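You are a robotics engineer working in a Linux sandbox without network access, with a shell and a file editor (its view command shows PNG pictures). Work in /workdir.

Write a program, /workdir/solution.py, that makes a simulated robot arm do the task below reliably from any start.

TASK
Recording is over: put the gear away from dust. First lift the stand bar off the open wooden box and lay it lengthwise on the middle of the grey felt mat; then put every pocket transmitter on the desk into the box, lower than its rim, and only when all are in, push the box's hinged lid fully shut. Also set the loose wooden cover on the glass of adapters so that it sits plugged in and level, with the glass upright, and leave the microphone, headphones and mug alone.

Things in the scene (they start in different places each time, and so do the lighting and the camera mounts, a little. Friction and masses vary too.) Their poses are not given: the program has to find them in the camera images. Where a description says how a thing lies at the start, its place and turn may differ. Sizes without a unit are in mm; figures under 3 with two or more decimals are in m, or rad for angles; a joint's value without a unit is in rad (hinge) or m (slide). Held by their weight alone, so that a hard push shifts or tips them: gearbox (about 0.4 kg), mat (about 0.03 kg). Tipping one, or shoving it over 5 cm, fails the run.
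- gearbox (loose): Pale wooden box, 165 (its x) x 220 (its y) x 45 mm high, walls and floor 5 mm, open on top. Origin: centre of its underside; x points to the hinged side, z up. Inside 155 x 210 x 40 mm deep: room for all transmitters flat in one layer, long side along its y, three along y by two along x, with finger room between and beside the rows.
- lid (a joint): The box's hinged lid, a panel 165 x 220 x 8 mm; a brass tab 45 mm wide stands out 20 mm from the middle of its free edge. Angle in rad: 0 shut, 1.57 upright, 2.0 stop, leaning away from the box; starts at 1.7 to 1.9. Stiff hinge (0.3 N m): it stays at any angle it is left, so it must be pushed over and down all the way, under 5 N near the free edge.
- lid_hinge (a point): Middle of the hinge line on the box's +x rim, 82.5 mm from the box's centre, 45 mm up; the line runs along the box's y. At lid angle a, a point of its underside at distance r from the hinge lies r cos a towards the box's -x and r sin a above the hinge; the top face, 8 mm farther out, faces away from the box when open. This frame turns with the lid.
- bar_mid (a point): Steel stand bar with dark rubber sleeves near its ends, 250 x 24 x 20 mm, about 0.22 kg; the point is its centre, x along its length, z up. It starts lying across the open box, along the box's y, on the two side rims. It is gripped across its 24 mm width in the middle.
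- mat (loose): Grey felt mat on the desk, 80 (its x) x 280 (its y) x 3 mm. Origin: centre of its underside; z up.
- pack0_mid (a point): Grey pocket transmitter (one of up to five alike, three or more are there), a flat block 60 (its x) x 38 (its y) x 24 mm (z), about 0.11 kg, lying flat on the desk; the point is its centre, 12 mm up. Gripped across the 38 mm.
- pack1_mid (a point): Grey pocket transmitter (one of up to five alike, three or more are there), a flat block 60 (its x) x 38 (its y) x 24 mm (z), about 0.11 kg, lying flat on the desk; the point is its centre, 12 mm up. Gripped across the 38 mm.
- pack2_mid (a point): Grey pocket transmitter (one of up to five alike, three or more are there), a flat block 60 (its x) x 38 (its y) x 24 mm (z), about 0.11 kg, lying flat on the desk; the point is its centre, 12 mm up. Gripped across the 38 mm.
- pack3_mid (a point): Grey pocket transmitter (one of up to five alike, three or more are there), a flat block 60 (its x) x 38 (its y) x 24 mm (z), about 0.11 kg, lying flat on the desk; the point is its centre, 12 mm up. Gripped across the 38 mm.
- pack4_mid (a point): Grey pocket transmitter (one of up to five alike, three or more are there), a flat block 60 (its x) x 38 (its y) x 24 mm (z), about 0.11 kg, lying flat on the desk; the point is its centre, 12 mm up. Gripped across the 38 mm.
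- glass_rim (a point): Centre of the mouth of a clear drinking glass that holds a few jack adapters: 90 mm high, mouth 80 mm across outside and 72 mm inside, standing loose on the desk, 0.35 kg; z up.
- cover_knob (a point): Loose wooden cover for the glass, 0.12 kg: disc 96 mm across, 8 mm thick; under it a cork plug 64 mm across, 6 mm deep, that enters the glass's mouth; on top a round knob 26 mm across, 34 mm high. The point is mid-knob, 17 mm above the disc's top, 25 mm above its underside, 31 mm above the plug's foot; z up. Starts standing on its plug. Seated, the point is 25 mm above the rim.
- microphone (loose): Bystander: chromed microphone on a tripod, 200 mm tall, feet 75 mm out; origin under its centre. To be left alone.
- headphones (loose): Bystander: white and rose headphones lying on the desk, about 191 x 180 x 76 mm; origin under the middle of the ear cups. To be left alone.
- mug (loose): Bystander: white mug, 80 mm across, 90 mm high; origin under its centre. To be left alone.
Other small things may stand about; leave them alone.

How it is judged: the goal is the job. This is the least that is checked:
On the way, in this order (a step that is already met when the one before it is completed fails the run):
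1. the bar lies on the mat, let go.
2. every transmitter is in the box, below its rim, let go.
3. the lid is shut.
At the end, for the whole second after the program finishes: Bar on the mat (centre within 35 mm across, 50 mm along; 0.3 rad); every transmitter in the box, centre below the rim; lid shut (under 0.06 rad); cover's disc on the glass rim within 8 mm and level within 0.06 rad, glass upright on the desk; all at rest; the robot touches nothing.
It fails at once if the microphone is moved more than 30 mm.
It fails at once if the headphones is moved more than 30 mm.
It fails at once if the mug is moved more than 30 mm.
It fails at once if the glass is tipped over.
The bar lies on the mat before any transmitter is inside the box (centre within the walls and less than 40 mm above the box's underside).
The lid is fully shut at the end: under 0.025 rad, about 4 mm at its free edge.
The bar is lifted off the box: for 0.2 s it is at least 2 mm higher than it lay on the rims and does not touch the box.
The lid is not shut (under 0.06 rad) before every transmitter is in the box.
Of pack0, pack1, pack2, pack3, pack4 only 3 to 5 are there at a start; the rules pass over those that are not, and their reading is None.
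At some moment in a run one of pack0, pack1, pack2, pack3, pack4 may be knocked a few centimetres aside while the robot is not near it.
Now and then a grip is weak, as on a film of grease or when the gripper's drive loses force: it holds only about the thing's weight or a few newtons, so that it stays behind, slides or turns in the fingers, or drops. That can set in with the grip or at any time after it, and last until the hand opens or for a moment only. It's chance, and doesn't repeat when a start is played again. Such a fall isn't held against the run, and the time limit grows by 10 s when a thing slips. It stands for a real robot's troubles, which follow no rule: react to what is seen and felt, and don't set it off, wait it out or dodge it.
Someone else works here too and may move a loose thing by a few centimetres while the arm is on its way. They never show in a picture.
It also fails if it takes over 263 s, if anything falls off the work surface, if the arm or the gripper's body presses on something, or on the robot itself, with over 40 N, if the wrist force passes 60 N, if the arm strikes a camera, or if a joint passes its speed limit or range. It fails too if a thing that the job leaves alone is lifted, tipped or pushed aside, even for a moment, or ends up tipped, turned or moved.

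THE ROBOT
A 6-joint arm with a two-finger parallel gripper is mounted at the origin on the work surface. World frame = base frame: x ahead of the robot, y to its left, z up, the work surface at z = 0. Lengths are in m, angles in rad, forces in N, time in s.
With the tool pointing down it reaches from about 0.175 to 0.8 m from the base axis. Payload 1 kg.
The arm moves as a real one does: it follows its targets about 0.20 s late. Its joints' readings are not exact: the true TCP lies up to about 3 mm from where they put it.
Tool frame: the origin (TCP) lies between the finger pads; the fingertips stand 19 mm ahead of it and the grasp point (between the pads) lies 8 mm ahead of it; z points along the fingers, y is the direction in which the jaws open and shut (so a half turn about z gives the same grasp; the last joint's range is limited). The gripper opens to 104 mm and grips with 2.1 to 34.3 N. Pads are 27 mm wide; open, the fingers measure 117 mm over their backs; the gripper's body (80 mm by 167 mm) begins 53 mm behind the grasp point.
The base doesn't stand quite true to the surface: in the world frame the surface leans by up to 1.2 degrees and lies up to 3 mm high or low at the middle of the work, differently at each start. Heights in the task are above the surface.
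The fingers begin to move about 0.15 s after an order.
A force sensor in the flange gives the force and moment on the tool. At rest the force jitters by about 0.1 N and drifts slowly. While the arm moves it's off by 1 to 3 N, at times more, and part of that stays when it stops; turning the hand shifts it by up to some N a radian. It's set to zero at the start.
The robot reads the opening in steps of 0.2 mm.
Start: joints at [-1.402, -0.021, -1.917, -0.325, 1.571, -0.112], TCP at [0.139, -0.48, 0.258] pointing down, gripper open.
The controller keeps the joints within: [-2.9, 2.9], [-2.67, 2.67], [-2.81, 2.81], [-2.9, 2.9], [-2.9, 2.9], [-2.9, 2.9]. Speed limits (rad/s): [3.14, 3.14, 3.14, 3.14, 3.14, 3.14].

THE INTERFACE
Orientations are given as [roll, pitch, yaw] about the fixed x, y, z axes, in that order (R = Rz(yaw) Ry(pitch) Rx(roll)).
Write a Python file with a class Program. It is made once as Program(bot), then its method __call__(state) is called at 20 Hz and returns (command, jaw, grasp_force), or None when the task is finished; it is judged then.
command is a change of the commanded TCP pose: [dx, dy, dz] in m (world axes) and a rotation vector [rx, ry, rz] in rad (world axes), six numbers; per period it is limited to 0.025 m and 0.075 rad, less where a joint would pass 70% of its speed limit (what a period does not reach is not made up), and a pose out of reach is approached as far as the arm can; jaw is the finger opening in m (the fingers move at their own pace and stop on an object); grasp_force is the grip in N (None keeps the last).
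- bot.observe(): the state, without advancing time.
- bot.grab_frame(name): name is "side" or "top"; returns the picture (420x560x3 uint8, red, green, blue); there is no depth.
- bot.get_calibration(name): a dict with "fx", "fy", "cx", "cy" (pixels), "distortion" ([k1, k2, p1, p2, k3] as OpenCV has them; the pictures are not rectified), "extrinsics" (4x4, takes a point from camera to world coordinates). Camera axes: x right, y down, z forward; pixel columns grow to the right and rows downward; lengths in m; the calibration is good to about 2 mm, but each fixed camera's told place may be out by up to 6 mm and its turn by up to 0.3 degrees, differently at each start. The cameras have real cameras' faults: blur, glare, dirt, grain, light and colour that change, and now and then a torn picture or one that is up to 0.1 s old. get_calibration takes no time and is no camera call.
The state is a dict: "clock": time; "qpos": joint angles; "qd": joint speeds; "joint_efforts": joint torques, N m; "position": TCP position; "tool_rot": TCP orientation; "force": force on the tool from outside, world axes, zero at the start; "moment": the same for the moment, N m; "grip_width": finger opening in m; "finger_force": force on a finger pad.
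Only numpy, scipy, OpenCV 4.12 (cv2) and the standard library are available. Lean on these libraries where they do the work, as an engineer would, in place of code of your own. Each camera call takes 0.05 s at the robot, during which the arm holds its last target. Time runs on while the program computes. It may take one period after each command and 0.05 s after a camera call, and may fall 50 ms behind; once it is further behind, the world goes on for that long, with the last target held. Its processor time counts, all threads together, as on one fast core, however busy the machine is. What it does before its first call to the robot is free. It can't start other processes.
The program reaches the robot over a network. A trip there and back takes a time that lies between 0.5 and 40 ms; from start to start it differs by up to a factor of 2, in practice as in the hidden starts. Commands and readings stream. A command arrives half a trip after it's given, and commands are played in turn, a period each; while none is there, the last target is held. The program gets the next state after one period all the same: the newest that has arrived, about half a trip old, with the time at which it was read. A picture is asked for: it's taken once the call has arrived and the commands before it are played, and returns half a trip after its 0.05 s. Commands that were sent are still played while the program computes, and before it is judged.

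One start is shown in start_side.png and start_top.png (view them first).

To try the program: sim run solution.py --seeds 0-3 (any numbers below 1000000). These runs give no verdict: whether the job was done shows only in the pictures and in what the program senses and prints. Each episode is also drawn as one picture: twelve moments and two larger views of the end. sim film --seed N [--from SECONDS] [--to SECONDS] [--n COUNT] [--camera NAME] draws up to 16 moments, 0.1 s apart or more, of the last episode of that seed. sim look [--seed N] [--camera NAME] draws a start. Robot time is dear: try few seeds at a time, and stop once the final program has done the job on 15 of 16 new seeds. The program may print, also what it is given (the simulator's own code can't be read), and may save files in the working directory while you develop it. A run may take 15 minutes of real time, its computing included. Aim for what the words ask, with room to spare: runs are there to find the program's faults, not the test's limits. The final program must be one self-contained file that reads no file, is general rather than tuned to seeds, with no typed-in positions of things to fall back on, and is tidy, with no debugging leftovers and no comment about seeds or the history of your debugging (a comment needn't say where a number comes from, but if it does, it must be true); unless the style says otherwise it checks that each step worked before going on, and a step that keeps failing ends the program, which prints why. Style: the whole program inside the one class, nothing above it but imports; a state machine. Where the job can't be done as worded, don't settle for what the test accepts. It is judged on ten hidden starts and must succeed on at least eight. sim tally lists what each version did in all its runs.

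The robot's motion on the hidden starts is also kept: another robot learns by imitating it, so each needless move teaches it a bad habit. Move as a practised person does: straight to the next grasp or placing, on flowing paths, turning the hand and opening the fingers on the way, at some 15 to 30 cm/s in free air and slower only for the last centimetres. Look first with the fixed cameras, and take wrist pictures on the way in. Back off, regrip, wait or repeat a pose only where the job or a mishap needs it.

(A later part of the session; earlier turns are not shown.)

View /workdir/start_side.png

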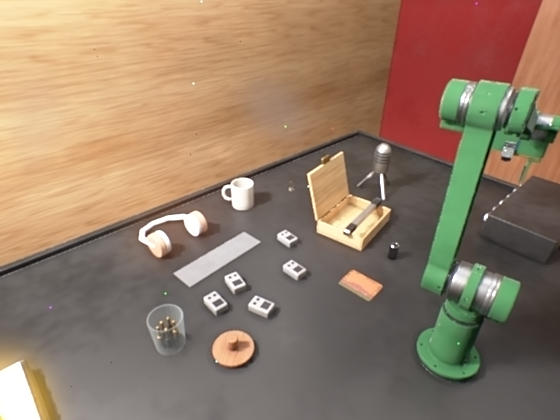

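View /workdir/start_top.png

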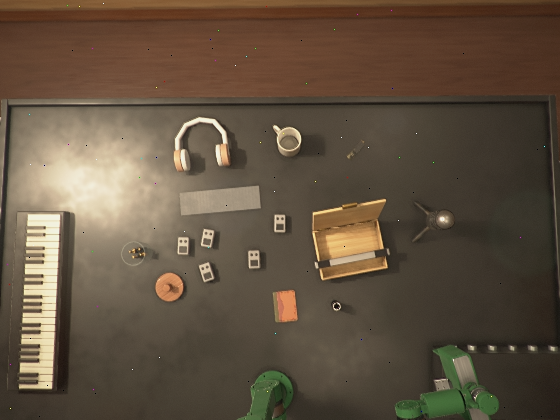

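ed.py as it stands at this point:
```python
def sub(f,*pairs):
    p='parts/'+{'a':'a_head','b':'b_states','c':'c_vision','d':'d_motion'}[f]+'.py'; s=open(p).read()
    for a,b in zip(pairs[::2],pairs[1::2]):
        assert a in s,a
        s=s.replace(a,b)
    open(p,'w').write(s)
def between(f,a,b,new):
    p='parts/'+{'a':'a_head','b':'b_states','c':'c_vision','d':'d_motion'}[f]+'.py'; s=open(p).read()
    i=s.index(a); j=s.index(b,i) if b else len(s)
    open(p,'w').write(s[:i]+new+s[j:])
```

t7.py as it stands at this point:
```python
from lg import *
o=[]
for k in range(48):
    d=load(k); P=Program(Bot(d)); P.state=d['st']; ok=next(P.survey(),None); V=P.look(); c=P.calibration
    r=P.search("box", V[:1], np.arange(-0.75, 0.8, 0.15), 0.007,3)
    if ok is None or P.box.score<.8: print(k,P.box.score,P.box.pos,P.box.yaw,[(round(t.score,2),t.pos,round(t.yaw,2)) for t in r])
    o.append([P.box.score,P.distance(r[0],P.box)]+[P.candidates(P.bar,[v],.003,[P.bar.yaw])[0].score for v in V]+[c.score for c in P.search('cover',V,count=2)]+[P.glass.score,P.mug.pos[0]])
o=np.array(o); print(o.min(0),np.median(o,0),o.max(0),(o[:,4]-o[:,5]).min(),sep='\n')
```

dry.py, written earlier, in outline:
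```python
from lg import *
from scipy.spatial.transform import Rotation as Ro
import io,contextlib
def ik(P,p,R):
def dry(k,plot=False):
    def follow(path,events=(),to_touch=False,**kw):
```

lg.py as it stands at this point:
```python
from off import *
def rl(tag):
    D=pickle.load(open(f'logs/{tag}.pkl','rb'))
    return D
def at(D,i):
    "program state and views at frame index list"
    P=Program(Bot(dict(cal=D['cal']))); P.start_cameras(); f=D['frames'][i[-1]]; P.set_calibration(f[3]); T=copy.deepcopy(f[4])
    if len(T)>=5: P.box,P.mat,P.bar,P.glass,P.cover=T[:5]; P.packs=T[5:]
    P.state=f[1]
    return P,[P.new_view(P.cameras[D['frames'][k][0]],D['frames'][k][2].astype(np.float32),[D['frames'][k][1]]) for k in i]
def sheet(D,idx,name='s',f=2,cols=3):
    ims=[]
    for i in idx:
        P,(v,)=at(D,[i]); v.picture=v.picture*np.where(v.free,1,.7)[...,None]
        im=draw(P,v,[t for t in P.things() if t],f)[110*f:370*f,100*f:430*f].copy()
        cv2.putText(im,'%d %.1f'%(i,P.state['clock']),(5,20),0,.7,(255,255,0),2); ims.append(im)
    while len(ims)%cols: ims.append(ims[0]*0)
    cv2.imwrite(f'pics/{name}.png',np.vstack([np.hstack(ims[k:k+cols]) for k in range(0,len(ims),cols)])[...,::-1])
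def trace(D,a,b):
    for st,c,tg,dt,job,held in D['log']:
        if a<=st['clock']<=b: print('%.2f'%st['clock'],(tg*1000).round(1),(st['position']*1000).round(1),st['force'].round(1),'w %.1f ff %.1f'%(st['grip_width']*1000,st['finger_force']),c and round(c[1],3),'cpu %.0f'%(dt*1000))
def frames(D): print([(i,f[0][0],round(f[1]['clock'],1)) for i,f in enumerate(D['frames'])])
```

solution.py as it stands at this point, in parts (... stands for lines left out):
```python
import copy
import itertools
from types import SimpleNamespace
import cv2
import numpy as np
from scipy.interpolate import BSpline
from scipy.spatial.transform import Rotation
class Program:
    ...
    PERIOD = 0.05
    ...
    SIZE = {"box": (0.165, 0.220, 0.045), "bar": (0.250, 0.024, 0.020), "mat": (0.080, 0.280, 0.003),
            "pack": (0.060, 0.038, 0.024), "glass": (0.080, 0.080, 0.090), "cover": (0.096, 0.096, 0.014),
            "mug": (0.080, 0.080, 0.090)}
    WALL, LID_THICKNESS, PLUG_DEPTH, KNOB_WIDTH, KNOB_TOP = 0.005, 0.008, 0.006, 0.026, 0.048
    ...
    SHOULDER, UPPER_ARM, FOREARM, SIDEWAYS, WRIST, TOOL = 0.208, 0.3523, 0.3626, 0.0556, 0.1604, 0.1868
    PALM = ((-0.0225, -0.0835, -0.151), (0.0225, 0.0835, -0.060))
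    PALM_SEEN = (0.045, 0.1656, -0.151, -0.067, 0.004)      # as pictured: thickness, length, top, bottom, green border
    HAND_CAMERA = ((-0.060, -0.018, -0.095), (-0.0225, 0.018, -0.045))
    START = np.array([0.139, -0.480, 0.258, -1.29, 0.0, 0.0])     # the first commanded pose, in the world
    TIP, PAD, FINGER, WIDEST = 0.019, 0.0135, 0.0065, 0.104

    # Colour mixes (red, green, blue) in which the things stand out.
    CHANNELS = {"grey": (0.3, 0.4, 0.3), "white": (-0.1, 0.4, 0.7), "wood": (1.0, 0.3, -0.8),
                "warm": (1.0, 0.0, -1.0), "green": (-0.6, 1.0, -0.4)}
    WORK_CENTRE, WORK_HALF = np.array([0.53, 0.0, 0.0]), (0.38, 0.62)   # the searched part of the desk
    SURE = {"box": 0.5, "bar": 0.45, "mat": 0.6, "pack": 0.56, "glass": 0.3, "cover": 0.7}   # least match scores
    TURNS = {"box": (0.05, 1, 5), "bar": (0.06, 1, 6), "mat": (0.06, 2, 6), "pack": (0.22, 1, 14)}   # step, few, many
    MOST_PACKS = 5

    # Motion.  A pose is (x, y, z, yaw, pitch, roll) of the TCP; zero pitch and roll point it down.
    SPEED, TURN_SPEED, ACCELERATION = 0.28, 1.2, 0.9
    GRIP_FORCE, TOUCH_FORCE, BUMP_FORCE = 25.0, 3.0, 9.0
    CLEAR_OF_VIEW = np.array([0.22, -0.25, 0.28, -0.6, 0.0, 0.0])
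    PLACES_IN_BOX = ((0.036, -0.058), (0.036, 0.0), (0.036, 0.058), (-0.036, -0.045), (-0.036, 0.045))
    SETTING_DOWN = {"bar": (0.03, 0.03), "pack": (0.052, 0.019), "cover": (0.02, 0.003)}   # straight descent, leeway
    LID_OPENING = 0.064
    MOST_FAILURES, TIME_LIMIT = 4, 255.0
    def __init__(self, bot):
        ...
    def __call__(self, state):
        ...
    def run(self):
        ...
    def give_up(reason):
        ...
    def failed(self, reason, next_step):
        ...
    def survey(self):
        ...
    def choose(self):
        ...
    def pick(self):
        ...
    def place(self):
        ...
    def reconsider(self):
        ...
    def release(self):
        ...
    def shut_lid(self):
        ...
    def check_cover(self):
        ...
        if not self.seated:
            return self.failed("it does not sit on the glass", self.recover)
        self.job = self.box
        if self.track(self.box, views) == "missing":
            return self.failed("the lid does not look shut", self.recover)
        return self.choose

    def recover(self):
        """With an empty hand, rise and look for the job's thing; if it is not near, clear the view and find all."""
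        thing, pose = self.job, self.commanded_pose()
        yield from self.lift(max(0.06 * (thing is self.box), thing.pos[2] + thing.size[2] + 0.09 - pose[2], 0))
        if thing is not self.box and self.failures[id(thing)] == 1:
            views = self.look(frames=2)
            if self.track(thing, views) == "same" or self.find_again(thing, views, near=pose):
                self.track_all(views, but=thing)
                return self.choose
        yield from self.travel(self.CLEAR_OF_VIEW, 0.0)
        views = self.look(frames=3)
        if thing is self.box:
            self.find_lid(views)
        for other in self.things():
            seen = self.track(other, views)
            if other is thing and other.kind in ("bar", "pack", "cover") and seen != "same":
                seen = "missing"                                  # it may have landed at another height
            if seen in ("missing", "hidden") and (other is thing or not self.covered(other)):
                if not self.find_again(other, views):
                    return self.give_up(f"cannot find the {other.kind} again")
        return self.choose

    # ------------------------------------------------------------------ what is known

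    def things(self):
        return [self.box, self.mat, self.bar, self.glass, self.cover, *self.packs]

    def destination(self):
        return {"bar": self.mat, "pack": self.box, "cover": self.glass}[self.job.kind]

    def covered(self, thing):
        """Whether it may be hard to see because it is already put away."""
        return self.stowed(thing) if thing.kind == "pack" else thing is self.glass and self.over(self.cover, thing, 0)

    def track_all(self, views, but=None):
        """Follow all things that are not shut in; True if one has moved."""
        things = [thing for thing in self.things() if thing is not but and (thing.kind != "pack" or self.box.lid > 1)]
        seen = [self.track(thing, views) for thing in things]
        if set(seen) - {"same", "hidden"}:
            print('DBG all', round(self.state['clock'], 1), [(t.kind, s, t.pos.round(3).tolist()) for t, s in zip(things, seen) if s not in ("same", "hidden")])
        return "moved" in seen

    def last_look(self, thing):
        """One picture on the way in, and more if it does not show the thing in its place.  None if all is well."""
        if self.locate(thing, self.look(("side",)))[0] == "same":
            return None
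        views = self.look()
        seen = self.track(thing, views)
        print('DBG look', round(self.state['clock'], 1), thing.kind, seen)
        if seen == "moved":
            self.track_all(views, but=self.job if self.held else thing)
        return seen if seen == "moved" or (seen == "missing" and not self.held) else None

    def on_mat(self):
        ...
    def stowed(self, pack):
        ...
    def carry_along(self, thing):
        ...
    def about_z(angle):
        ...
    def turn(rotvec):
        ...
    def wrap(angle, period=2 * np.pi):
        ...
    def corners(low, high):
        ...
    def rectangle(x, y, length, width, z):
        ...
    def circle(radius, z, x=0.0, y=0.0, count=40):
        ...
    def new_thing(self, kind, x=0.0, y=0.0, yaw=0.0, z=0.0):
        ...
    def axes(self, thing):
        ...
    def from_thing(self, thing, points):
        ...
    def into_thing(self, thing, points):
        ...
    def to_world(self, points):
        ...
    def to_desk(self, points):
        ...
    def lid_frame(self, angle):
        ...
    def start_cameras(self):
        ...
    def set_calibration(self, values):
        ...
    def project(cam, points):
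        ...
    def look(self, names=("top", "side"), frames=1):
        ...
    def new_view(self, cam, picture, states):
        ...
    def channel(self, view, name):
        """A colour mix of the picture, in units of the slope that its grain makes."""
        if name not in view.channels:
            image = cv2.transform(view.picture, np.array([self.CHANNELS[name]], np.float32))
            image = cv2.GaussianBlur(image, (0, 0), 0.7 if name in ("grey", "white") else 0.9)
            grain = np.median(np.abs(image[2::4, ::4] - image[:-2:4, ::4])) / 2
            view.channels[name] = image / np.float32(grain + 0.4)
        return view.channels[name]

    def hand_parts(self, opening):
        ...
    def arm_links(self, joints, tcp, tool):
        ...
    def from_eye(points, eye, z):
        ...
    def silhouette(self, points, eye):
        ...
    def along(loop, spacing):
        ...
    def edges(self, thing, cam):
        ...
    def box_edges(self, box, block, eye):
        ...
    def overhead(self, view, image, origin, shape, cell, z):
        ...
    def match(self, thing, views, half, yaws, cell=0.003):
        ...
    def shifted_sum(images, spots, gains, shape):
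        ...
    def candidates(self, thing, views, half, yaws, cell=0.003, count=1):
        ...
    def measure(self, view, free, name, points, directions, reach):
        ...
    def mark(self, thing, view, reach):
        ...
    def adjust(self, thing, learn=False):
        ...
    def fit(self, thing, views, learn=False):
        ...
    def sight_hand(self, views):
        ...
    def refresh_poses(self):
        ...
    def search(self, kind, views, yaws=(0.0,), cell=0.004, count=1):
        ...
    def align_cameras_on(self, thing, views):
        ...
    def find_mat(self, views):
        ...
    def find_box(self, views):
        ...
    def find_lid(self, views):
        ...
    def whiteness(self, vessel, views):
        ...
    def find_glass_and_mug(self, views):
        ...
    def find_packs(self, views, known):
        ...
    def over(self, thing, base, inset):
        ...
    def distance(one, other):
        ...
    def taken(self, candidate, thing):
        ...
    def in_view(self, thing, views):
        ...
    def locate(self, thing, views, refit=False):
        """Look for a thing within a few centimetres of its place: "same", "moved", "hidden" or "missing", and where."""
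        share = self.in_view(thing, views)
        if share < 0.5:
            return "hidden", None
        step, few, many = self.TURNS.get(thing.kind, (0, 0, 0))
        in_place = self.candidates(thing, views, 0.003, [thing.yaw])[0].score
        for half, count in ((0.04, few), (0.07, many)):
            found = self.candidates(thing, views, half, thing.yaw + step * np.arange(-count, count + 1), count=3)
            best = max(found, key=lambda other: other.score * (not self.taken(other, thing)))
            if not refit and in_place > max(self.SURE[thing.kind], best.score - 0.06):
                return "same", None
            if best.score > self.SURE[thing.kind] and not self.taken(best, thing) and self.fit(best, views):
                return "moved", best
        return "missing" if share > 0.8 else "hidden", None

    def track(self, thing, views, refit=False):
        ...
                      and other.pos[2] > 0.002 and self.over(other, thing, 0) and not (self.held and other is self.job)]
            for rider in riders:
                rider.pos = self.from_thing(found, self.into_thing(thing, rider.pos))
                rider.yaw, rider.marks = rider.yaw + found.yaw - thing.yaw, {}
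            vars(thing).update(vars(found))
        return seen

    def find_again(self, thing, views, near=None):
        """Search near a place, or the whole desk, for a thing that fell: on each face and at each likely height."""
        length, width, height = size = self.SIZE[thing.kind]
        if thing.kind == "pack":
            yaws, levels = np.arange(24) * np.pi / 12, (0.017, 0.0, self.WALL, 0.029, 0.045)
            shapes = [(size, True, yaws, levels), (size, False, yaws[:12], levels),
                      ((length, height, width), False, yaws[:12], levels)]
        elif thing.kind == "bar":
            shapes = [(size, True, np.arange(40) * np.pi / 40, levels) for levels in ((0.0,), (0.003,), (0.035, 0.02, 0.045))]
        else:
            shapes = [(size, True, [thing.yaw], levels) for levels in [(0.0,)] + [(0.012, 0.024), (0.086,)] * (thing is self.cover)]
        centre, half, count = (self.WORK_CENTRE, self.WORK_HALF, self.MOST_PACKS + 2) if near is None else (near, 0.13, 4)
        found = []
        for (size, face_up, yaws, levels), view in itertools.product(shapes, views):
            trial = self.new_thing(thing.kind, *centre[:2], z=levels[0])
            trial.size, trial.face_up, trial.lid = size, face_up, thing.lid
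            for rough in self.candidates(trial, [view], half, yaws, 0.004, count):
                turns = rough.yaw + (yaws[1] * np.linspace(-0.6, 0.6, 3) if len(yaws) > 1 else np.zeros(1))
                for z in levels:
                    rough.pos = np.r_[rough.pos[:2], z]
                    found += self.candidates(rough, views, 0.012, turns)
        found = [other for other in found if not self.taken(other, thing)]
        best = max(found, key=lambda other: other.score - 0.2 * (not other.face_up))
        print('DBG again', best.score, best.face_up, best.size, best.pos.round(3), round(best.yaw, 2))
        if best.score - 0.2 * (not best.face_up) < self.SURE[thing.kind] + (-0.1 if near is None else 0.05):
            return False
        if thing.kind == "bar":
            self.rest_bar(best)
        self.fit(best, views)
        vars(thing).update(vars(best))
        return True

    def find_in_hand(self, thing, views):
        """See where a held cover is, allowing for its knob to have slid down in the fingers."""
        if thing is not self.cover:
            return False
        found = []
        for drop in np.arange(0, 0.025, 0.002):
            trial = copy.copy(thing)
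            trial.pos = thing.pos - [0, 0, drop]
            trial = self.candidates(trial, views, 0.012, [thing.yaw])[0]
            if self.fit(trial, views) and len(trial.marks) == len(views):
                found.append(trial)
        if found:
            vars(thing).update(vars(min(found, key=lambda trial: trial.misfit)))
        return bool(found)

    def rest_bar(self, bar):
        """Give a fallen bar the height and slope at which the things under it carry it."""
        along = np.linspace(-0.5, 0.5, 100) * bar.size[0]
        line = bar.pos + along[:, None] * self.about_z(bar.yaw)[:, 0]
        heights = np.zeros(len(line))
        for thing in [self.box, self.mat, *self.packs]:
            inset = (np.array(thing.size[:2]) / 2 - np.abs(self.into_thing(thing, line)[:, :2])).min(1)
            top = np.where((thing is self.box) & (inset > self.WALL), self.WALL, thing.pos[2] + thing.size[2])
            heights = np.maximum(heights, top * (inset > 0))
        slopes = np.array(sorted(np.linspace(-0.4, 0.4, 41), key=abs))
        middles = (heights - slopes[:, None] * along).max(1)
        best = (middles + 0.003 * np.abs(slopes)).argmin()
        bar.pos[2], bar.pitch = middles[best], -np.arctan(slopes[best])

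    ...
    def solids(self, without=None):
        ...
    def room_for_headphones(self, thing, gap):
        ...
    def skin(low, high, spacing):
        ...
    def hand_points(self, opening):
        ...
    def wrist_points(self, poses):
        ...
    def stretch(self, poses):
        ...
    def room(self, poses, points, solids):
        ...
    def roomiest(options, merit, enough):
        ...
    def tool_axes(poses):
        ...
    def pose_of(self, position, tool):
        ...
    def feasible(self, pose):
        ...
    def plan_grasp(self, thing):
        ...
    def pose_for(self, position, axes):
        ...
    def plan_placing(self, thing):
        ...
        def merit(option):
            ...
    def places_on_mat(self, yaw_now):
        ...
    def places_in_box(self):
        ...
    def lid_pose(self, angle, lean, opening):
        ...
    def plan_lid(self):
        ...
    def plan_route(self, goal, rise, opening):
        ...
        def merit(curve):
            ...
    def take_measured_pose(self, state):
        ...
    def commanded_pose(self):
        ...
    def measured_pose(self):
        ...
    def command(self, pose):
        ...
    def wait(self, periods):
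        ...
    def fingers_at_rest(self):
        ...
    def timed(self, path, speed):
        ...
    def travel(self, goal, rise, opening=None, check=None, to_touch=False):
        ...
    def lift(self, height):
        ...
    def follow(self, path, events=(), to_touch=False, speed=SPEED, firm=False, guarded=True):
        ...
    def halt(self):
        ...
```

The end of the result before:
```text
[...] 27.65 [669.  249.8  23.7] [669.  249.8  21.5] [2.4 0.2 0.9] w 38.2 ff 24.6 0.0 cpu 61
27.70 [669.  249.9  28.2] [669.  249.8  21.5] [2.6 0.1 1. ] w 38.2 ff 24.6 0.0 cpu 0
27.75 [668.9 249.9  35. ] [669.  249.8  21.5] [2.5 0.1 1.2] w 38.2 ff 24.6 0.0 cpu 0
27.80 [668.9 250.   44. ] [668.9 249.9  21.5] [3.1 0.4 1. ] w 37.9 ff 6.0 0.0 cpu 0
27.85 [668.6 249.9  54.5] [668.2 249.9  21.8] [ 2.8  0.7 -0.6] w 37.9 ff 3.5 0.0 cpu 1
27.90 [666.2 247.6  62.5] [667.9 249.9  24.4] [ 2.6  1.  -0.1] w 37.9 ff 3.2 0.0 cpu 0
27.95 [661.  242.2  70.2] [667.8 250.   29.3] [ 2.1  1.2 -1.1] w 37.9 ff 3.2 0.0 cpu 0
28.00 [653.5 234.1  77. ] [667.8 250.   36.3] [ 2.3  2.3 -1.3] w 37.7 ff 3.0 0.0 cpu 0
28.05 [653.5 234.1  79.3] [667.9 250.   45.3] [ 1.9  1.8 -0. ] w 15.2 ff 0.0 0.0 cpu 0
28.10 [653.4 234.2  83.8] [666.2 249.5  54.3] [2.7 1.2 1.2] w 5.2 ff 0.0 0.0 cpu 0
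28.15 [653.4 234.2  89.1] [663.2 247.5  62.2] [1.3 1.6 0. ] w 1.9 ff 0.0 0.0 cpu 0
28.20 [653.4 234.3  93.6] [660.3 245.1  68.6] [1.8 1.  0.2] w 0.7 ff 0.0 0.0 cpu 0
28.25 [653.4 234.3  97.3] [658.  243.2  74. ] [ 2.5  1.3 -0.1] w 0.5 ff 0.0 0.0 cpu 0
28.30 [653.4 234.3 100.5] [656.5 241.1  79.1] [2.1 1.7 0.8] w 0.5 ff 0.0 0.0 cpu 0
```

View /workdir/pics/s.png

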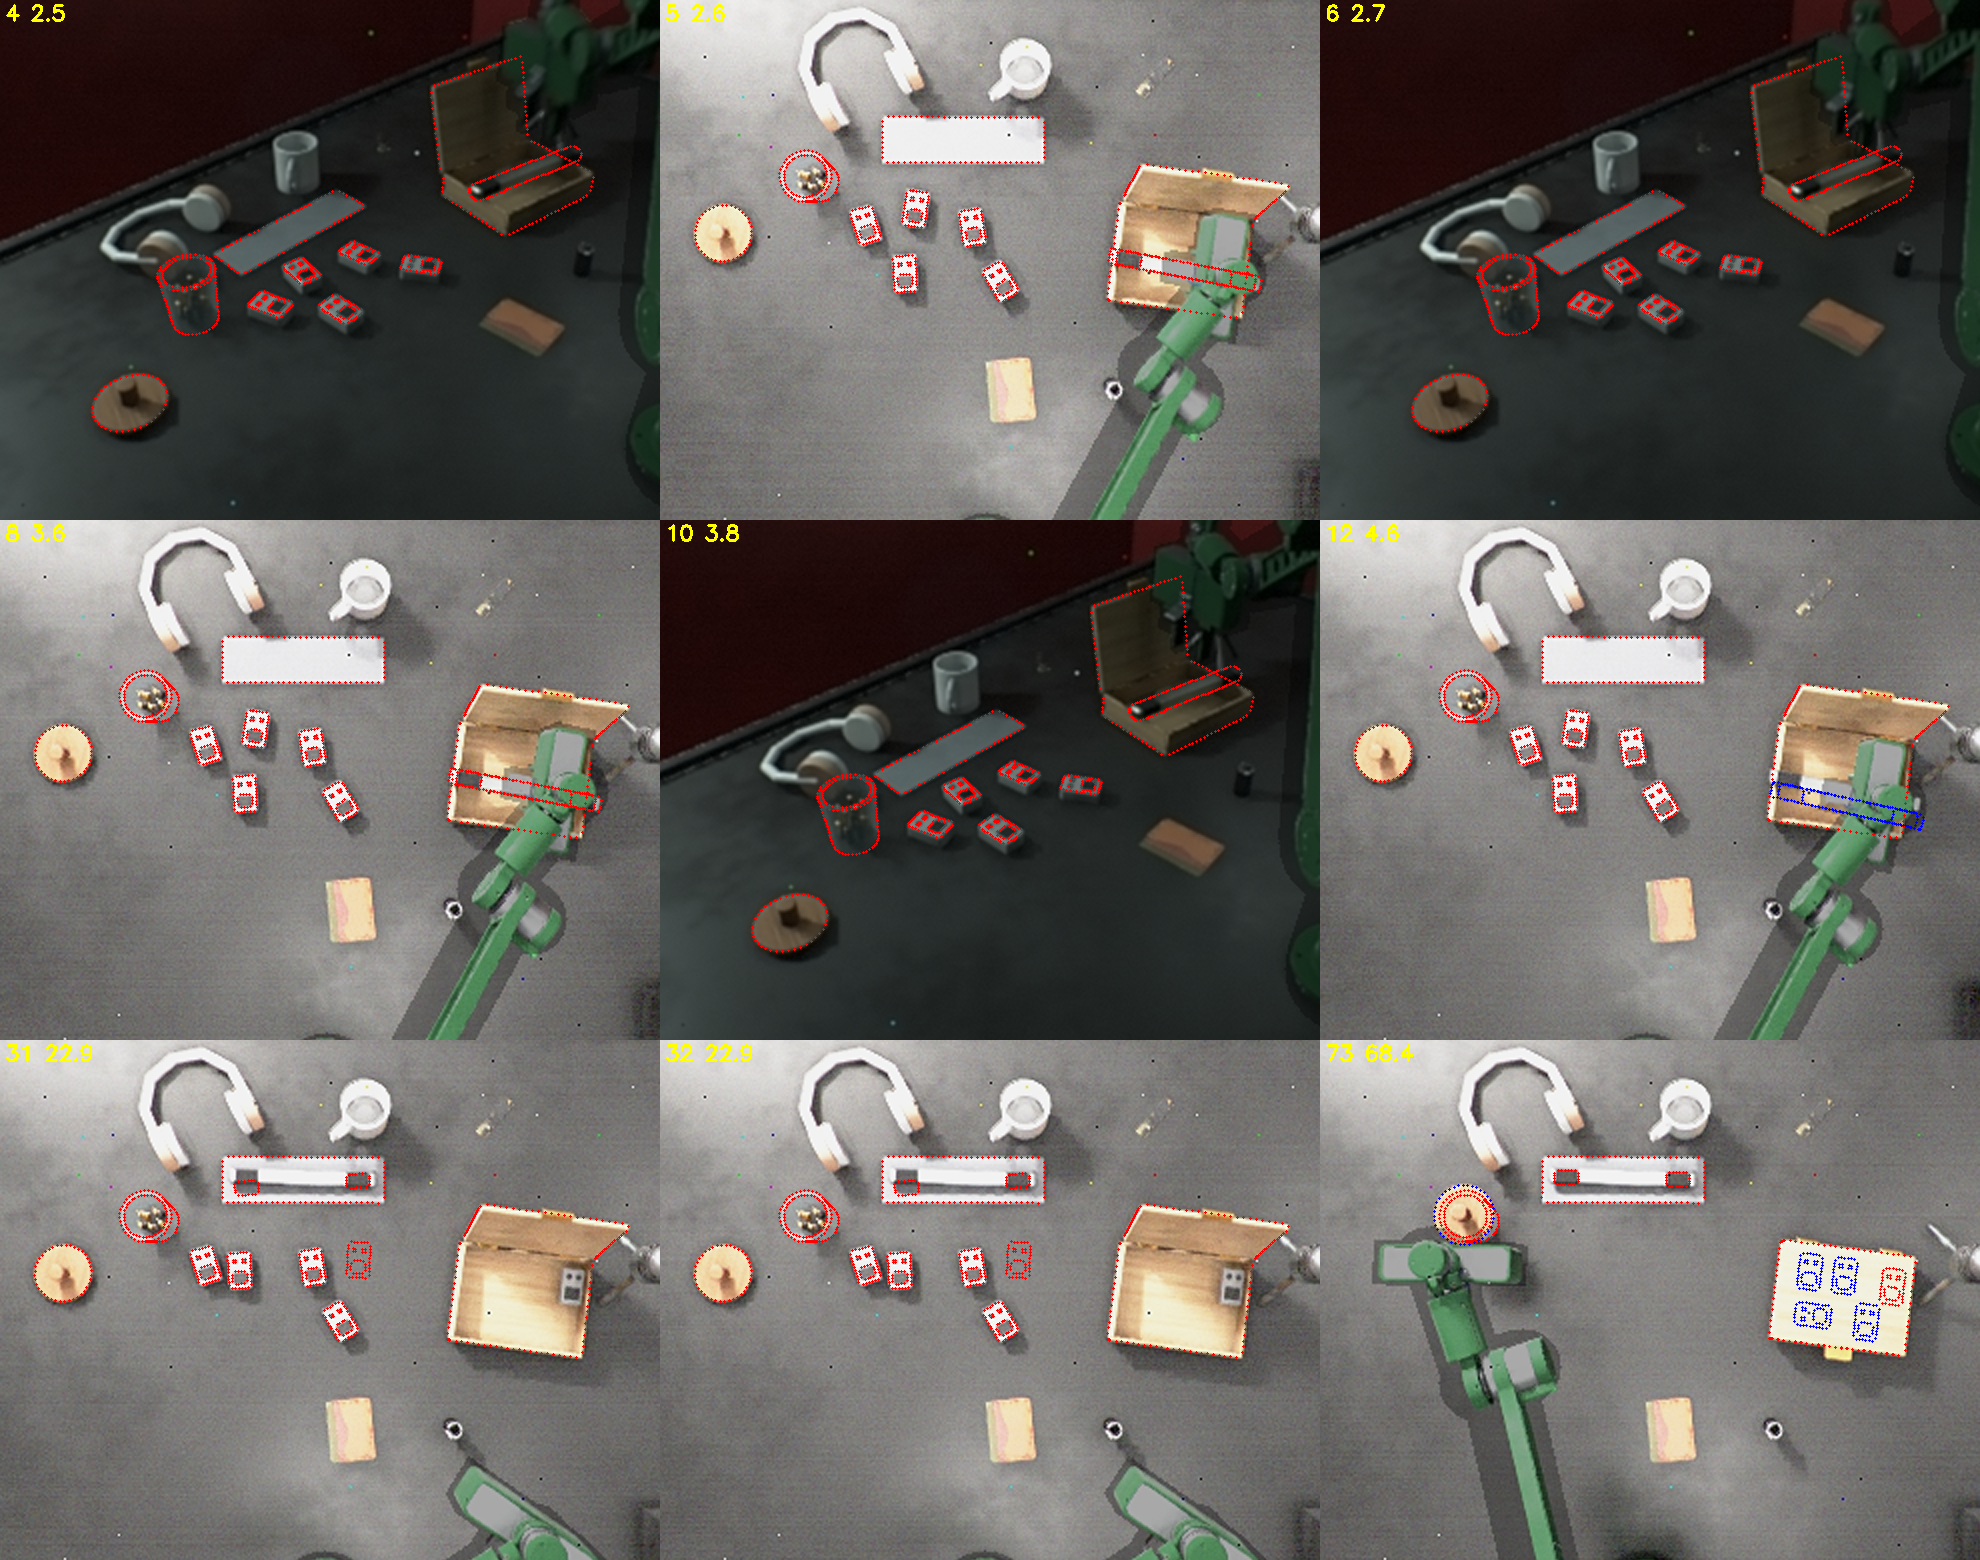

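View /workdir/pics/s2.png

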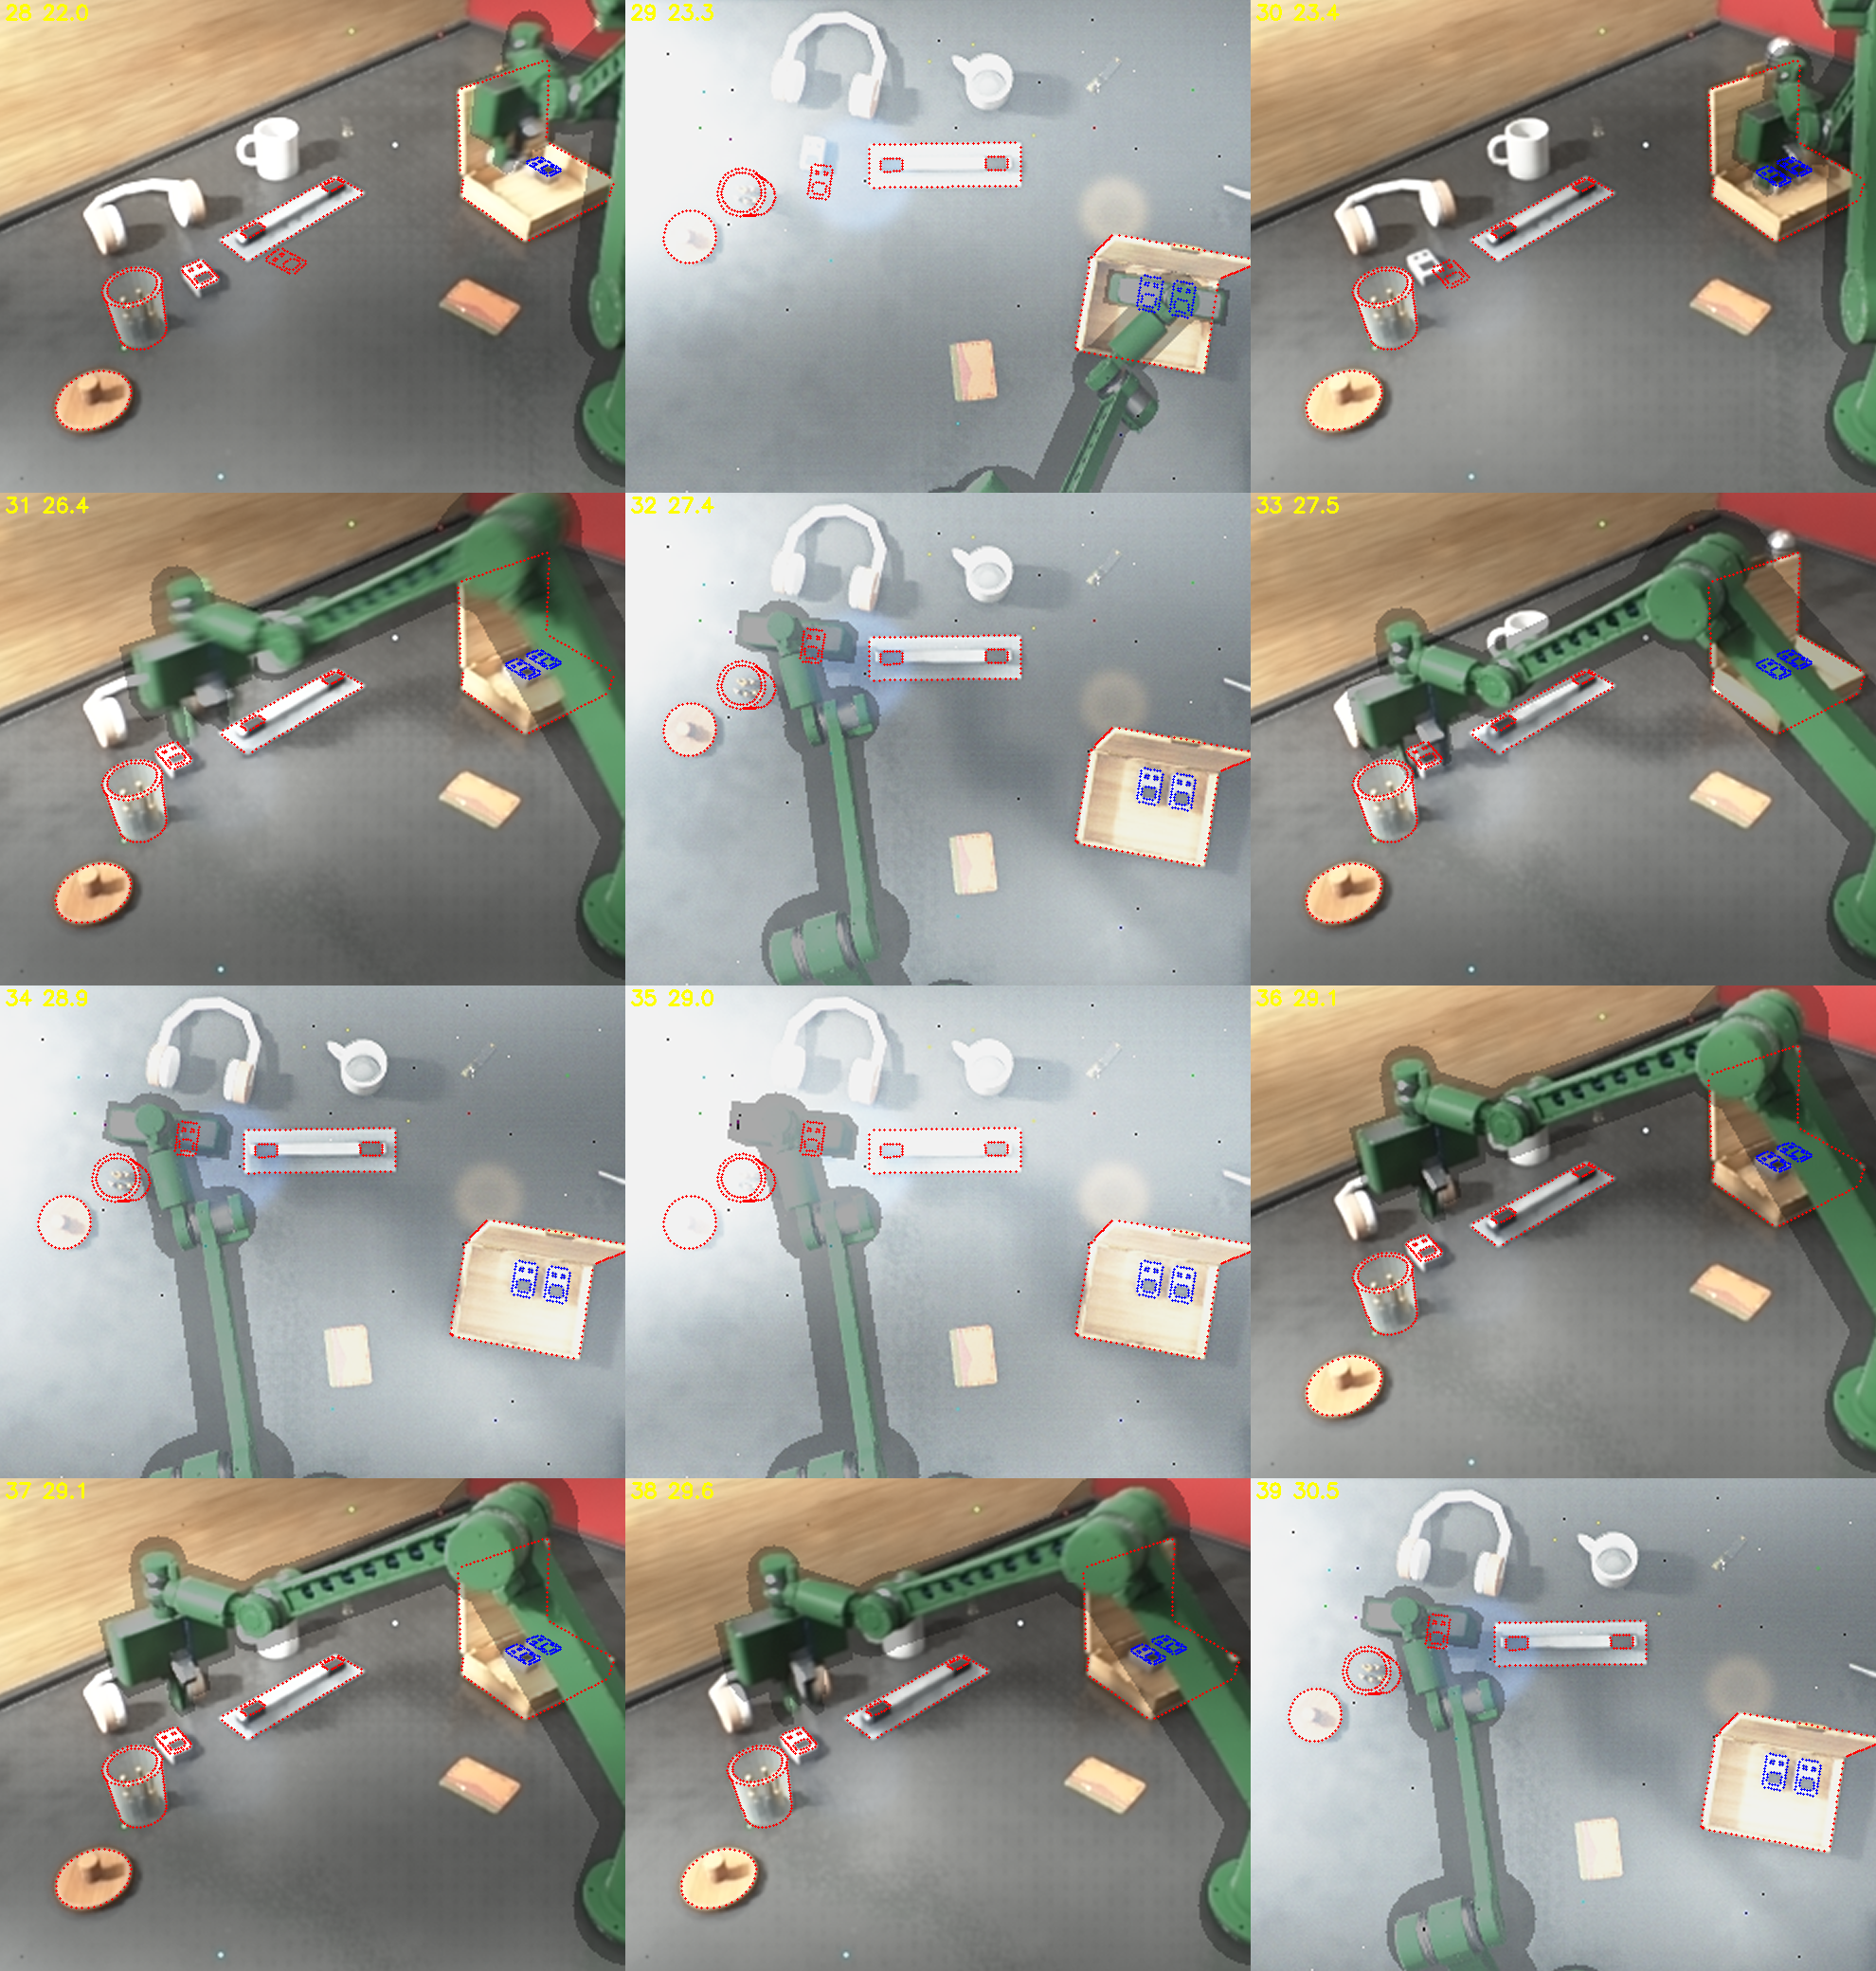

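```bash
cd /workdir; rm logs/1530.pkl logs/8935.pkl; python3 - <<'E'
from ed import *
sub('c','''            view.channels[name] = image / np.float32(grain + 0.4)''','''            view.channels[name] = image / np.float32(grain + 0.1 + 0.003 * view.picture[::8, ::8].mean())''',
'''            if not refit and in_place > max(self.SURE[thing.kind], best.score - 0.06):
                return "same", None
            if best.score > self.SURE[thing.kind] and not self.taken(best, thing) and self.fit(best, views):
                return "moved", best''','''            shadowed = thing.kind == "bar" and self.on_mat()        # there its shadow matches almost as well
            if not refit and in_place > max(0.6 * self.SURE[thing.kind], best.score - (0.25 if shadowed else 0.06)):
                return "same", None
            if best.score > self.SURE[thing.kind] and not self.taken(best, thing) and self.fit(best, views):
                shift = self.distance(best, thing) + abs(best.yaw - thing.yaw) * max(thing.size) / 3 * (step > 0)
                return ("moved", best) if refit or shift > 0.004 else ("same", None)''')
between('c','    def find_again(','    def find_in_hand(','''    def find_again(self, thing, views, near, half, least):
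        """Search round a place for a thing that fell: on each face, and at each height where something can carry it."""
        length, width, height = size = self.SIZE[thing.kind]
        if thing.kind == "pack":
            yaws, levels = np.arange(24) * np.pi / 12, (0.005, 0.0, 0.014, 0.022, 0.029, 0.045)
            shapes = [(size, True, yaws, levels), (size, False, yaws[:12], levels),
                      ((length, height, width), False, yaws[:12], levels)]
        elif thing.kind == "bar":
            shapes = [(size, True, np.arange(40) * np.pi / 40, [z]) for z in (0.0, 0.003, 0.035)]
        elif thing.kind == "cover":
            shapes = [(size, True, [thing.yaw], levels) for levels in ((0.0, 0.008, 0.016), (0.086,))]
        else:
            shapes = [(size, True, thing.yaw + np.arange(-6, 7) * 0.06 * (thing.kind != "glass"), [0.0])]
        found = []
        for (size, face_up, yaws, levels), view in itertools.product(shapes, views):
            trial, eye = self.new_thing(thing.kind, *near[:2], z=levels[0]), self.to_desk(view.cam.eye)
            trial.size, trial.face_up, trial.lid = size, face_up, thing.lid
            for rough in self.candidates(trial, [view], half, yaws, 0.004, self.MOST_PACKS + 1):
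                turns = rough.yaw + np.ptp(yaws[:2]) * np.array([0, -0.5, 0.5])
                top = rough.pos + [0, 0, size[2]]
                for z in levels:
                    if thing.kind == "bar":
                        self.rest_bar(rough)
                        z = rough.pos[2]
                    rough.pos = np.r_[self.from_eye(top[None], eye, z + size[2])[0], z]
                    other = self.candidates(rough, views, 0.012, turns)[0]
                    if not self.taken(other, thing) and self.can_rest(other, thing):
                        other.score -= 0.2 * (not face_up) + 0.5 * z
                        found.append(other)
        best = max(found, key=lambda other: other.score, default=None)
        if best: print('DBG again', round(best.score, 2), best.face_up, best.size, best.pos.round(3), round(best.yaw, 2), round(best.pitch, 2))
        if best is None or best.score < least or not self.fit(best, views):
            return False
        vars(thing).update(vars(best))
        return True

    def heights_under(self, points, without):
        """How high the things reach at each of these places on the desk."""
        heights = np.zeros(len(points))
        for thing in [self.box, self.mat, self.bar, self.glass, *self.packs]:
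            if thing is not without:
                inset = (np.array(thing.size[:2]) / 2 - np.abs(self.into_thing(thing, points)[:, :2])).min(1)
                top = np.full(len(points), thing.pos[2] + thing.size[2])
                if thing is self.box:
                    top = top + self.LID_THICKNESS if thing.lid < 0.1 else np.where(inset > self.WALL, self.WALL, top)
                heights = np.maximum(heights, top * (inset > 0))
        return heights

    def can_rest(self, candidate, thing):
        """Whether the candidate's height lies between the lowest and the highest of what is under it."""
        if thing.kind not in ("pack", "cover"):
            return True
        half = np.array([*candidate.size[:2], 0]) * (0.45 if thing.kind == "pack" else 0.3)
        heights = self.heights_under(self.from_thing(candidate, self.skin(-half, half, 0.004)), thing)
        return heights.min() - 0.0045 <= candidate.pos[2] <= heights.max() + 0.003

''')
between('c','''        heights = np.zeros(len(line))''','        slopes = np.array(sorted','        heights = self.heights_under(line, self.bar)\n')
between('b','    def recover(','    # ------------------------------------------------------------------ what is known','''    def recover(self):
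        """With an empty hand, rise and look for the job's thing; if that does not settle it, clear the view first."""
        thing, pose = self.job, self.commanded_pose()
        sure = self.SURE[thing.kind]
        yield from self.lift(max(0.06 * (thing is self.box), thing.pos[2] + thing.size[2] + 0.09 - pose[2], 0))
        if thing is not self.box and self.failures[id(thing)] == 1:
            views = self.look(frames=2)
            if self.track(thing, views) == "same" or self.find_again(thing, views, pose, 0.12, sure + 0.12):
                self.track_all(views, but=thing)
                return self.choose
        yield from self.travel(self.CLEAR_OF_VIEW, 0.0)
        views = self.look(frames=3)
        if thing is self.box:
            self.find_lid(views)
        self.track_all(views, but=thing)
        reach = 0.15 if thing is self.cover else 0.25
        if self.locate(thing, views)[0] != "same" and not self.find_again(thing, views, pose, reach, sure - 0.08):
            return self.give_up(f"cannot find the {thing.kind} again, or it lies so that it cannot be gripped")
        return self.choose

''')
between('b','    def covered(','    def last_look(','''    def track_all(self, views, but=None):
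        """Follow all things that are not shut in or done with; True if one has moved."""
        things = [thing for thing in self.things() if thing is not but and (thing.kind != "pack" or self.box.lid > 1)
                  and not (thing is self.bar and self.on_mat())]
        seen = [self.track(thing, views) for thing in things]
        if set(seen) - {"same", "hidden"}:
            print('DBG all', round(self.state['clock'], 1), [(t.kind, s, t.pos.round(3).tolist()) for t, s in zip(things, seen) if s not in ("same", "hidden")])
        return "moved" in seen

''')
sub('b','''        if thing is self.box:
            self.find_lid(views)
        self.track_all(views, but=thing)
''','''        if thing is self.box:
            self.track(thing, views)
            self.find_lid(views)
        self.track_all(views, but=thing)
''')
sub('a','"cover": 0.7}','"cover": 0.75}')
s=open('wrap.txt').read()
s=s.replace("s.own.frames.append((n,s.bot.observe(),f,","s.own.frames.append((n,s.bot.observe(),f,").replace("            pickle.dump(dict(log","            s.frames=[(a,b,cv2.imencode('.jpg',f,[1,95,cv2.IMWRITE_JPEG_SAMPLING_FACTOR,cv2.IMWRITE_JPEG_SAMPLING_FACTOR_444])[1],d,e) for a,b,f,d,e in s.frames]\n            pickle.dump(dict(log")
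open('wrap.txt','w').write(s)
s=open('lg.py').read()
s=s.replace("    return D\n","    D['frames']=[(a,b,f if f.ndim==3 else cv2.imdecode(f,1),d,e) for a,b,f,d,e in D['frames']]\n    return D\n")
open('lg.py','w').write(s)
E
python3 t7.py; python3 - <<'E' | grep -v DBG
import dry,numpy as np
from lg import *
f=Program.plan_route
def pr(s,g,r,o):
    p=f(s,g,r,o)
    if s.job.kind=='pack' and not s.held:
        pts=s.hand_points(o); R=[round(s.room(q[None],pts,s.solids(without=s.job))*1000) for q in p[::3]]; print(s.into_thing(s.box,s.job.pos),g,o,p[:,2].max().round(2),R, round(s.plan_grasp(s.job).merit*1000,1))
    return p
Program.plan_route=pr
dry.dry(43);dry.dry(37)
for tag in ('0596','3642'):
    D=rl(tag); n=len(D['frames'])
    for idx in ([n-7,n-6],[n-3,n-1]):
        P,V=at(D,idx); print(tag,'tcp',P.measured_pose()[:3]*1000)
        for t in (P.cover,P.glass):
            print('  ',t.kind,t.pos*1000,list(t.marks))
            for vs in [[v] for v in V]+[V]:
                o=copy.copy(t); P.fit(o,vs); print('      ',o.pos*1000,{k:round(float(m.support),2) for k,m in o.marks.items()})
E
```

```text
[0.854 0.001 0.577 0.276 0.864 0.509 0.365 0.758]
[0.915 0.006 0.854 0.755 0.994 0.787 0.63  0.818]
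[0.975 0.853 0.922 0.865 0.998 0.834 0.719 0.854]
0.11864405870437622
[0.12  0.391 0.   ] [ 0.562  0.15   0.026 -0.281  0.     0.   ] 0.064 0.1 [17, 22, 28, 36, 41, 46, 50, 50, 50, 50, 50, 50, 50, 50, 50, 50, 50, 50, 50, 50, 50] 8.5
[0.037 0.273 0.   ] [0.471 0.037 0.026 0.67  0.    0.   ] 0.064 0.11 [9, 19, 28, 38, 47, 50, 50, 50, 47, 46, 48, 46, 44, 41, 41, 50, 50, 50, 50, 50, 50] 8.5
[-0.039  0.416  0.   ] [ 0.404  0.185  0.026 -0.175  0.     0.   ] 0.064 0.11 [1, 31, 33, 37, 40, 39, 41, 50, 45, 49, 50, 50, 50, 50, 50, 50, 50, 50, 50, 50, 50] 9.8
[0.125 0.175 0.   ] [ 0.562 -0.063  0.026  0.359  0.     0.   ] 0.064 0.1 [1, 17, 20, 25, 34, 36, 34, 37, 49, 50, 50, 50, 50, 50, 50, 50, 50, 50, 44, 16, 7] 7.2
Done after 41.4 s with 4 transmitters in the box.
[-0.101  0.459  0.   ] [0.367 0.226 0.026 0.034 0.    0.   ] 0.064 0.1 [17, 28, 36, 39, 39, 40, 44, 47, 50, 50, 50, 50, 50, 50, 50, 50, 50, 50, 50, 50, 50] 8.2
[0.043 0.453 0.   ] [0.507 0.193 0.026 0.467 0.    0.   ] 0.064 0.11 [9, 19, 30, 33, 33, 32, 31, 30, 26, 22, 19, 45, 50, 50, 50, 50, 50, 50, 50, 50, 50] 8.7
[0.13  0.187 0.   ] [ 0.547 -0.085  0.025  0.011  0.25   0.   ] 0.064 0.18 [1, 33, 37, 42, 50, 50, 50, 50, 50, 50, 50, 50, 50, 50, 50, 50, 50, 50, 50, 50, 40, 22, 4, 21, 25] 7.6
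Done after 37.5 s with 3 transmitters in the box.
0596 tcp [520.377 475.222  41.104]
   cover [520.618 474.857   0.   ] ['side']
       [520.618 474.857   0.   ] {}
       [518.724 476.514   0.   ] {'side': 0.62}
       [518.724 476.514   0.   ] {'side': 0.62}
   glass [594.113 356.976   0.   ] ['top', 'side']
       [594.036 356.799   0.   ] {'top': 0.38}
       [594.113 356.976   0.   ] {}
       [594.036 356.799   0.   ] {'top': 0.38}
0596 tcp [511.104 304.636 204.583]
   cover [595.344 357.562  84.   ] []
       [596.545 356.301  84.   ] {'top': 0.36}
       [598.457 356.8    84.   ] {'side': 0.82}
       [597.449 356.762  84.   ] {'top': 0.36, 'side': 0.82}
   glass [594.134 357.031   0.   ] ['top', 'side']
       [594.134 357.031   0.   ] {}
       [598.677 355.452   0.   ] {'side': 0.52}
       [598.677 355.452   0.   ] {'side': 0.52}
3642 tcp [536.611 450.126  41.066]
   cover [536.72  449.936   0.   ] ['side']
       [536.72  449.936   0.   ] {}
       [534.346 450.876   0.   ] {'side': 0.68}
       [534.346 450.876   0.   ] {'side': 0.68}
   glass [627.293 292.563   0.   ] ['top', 'side']
       [627.195 292.101   0.   ] {'top': 0.94}
       [627.293 292.563   0.   ] {}
       [627.195 292.101   0.   ] {'top': 0.94}
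3642 tcp [538.853 250.267 204.175]
   cover [628.77  293.052  84.   ] []
       [629.52  293.145  84.   ] {'top': 0.7}
       [631.306 292.73   84.   ] {'side': 0.85}
       [629.921 293.275  84.   ] {'top': 0.7, 'side': 0.85}
   glass [627.38  292.503   0.   ] ['top', 'side']
       [631.708 289.275   0.   ] {'top': 0.23}
       [630.898 291.346   0.   ] {'side': 0.49}
       [631.136 289.908   0.   ] {'top': 0.23, 'side': 0.49}
```

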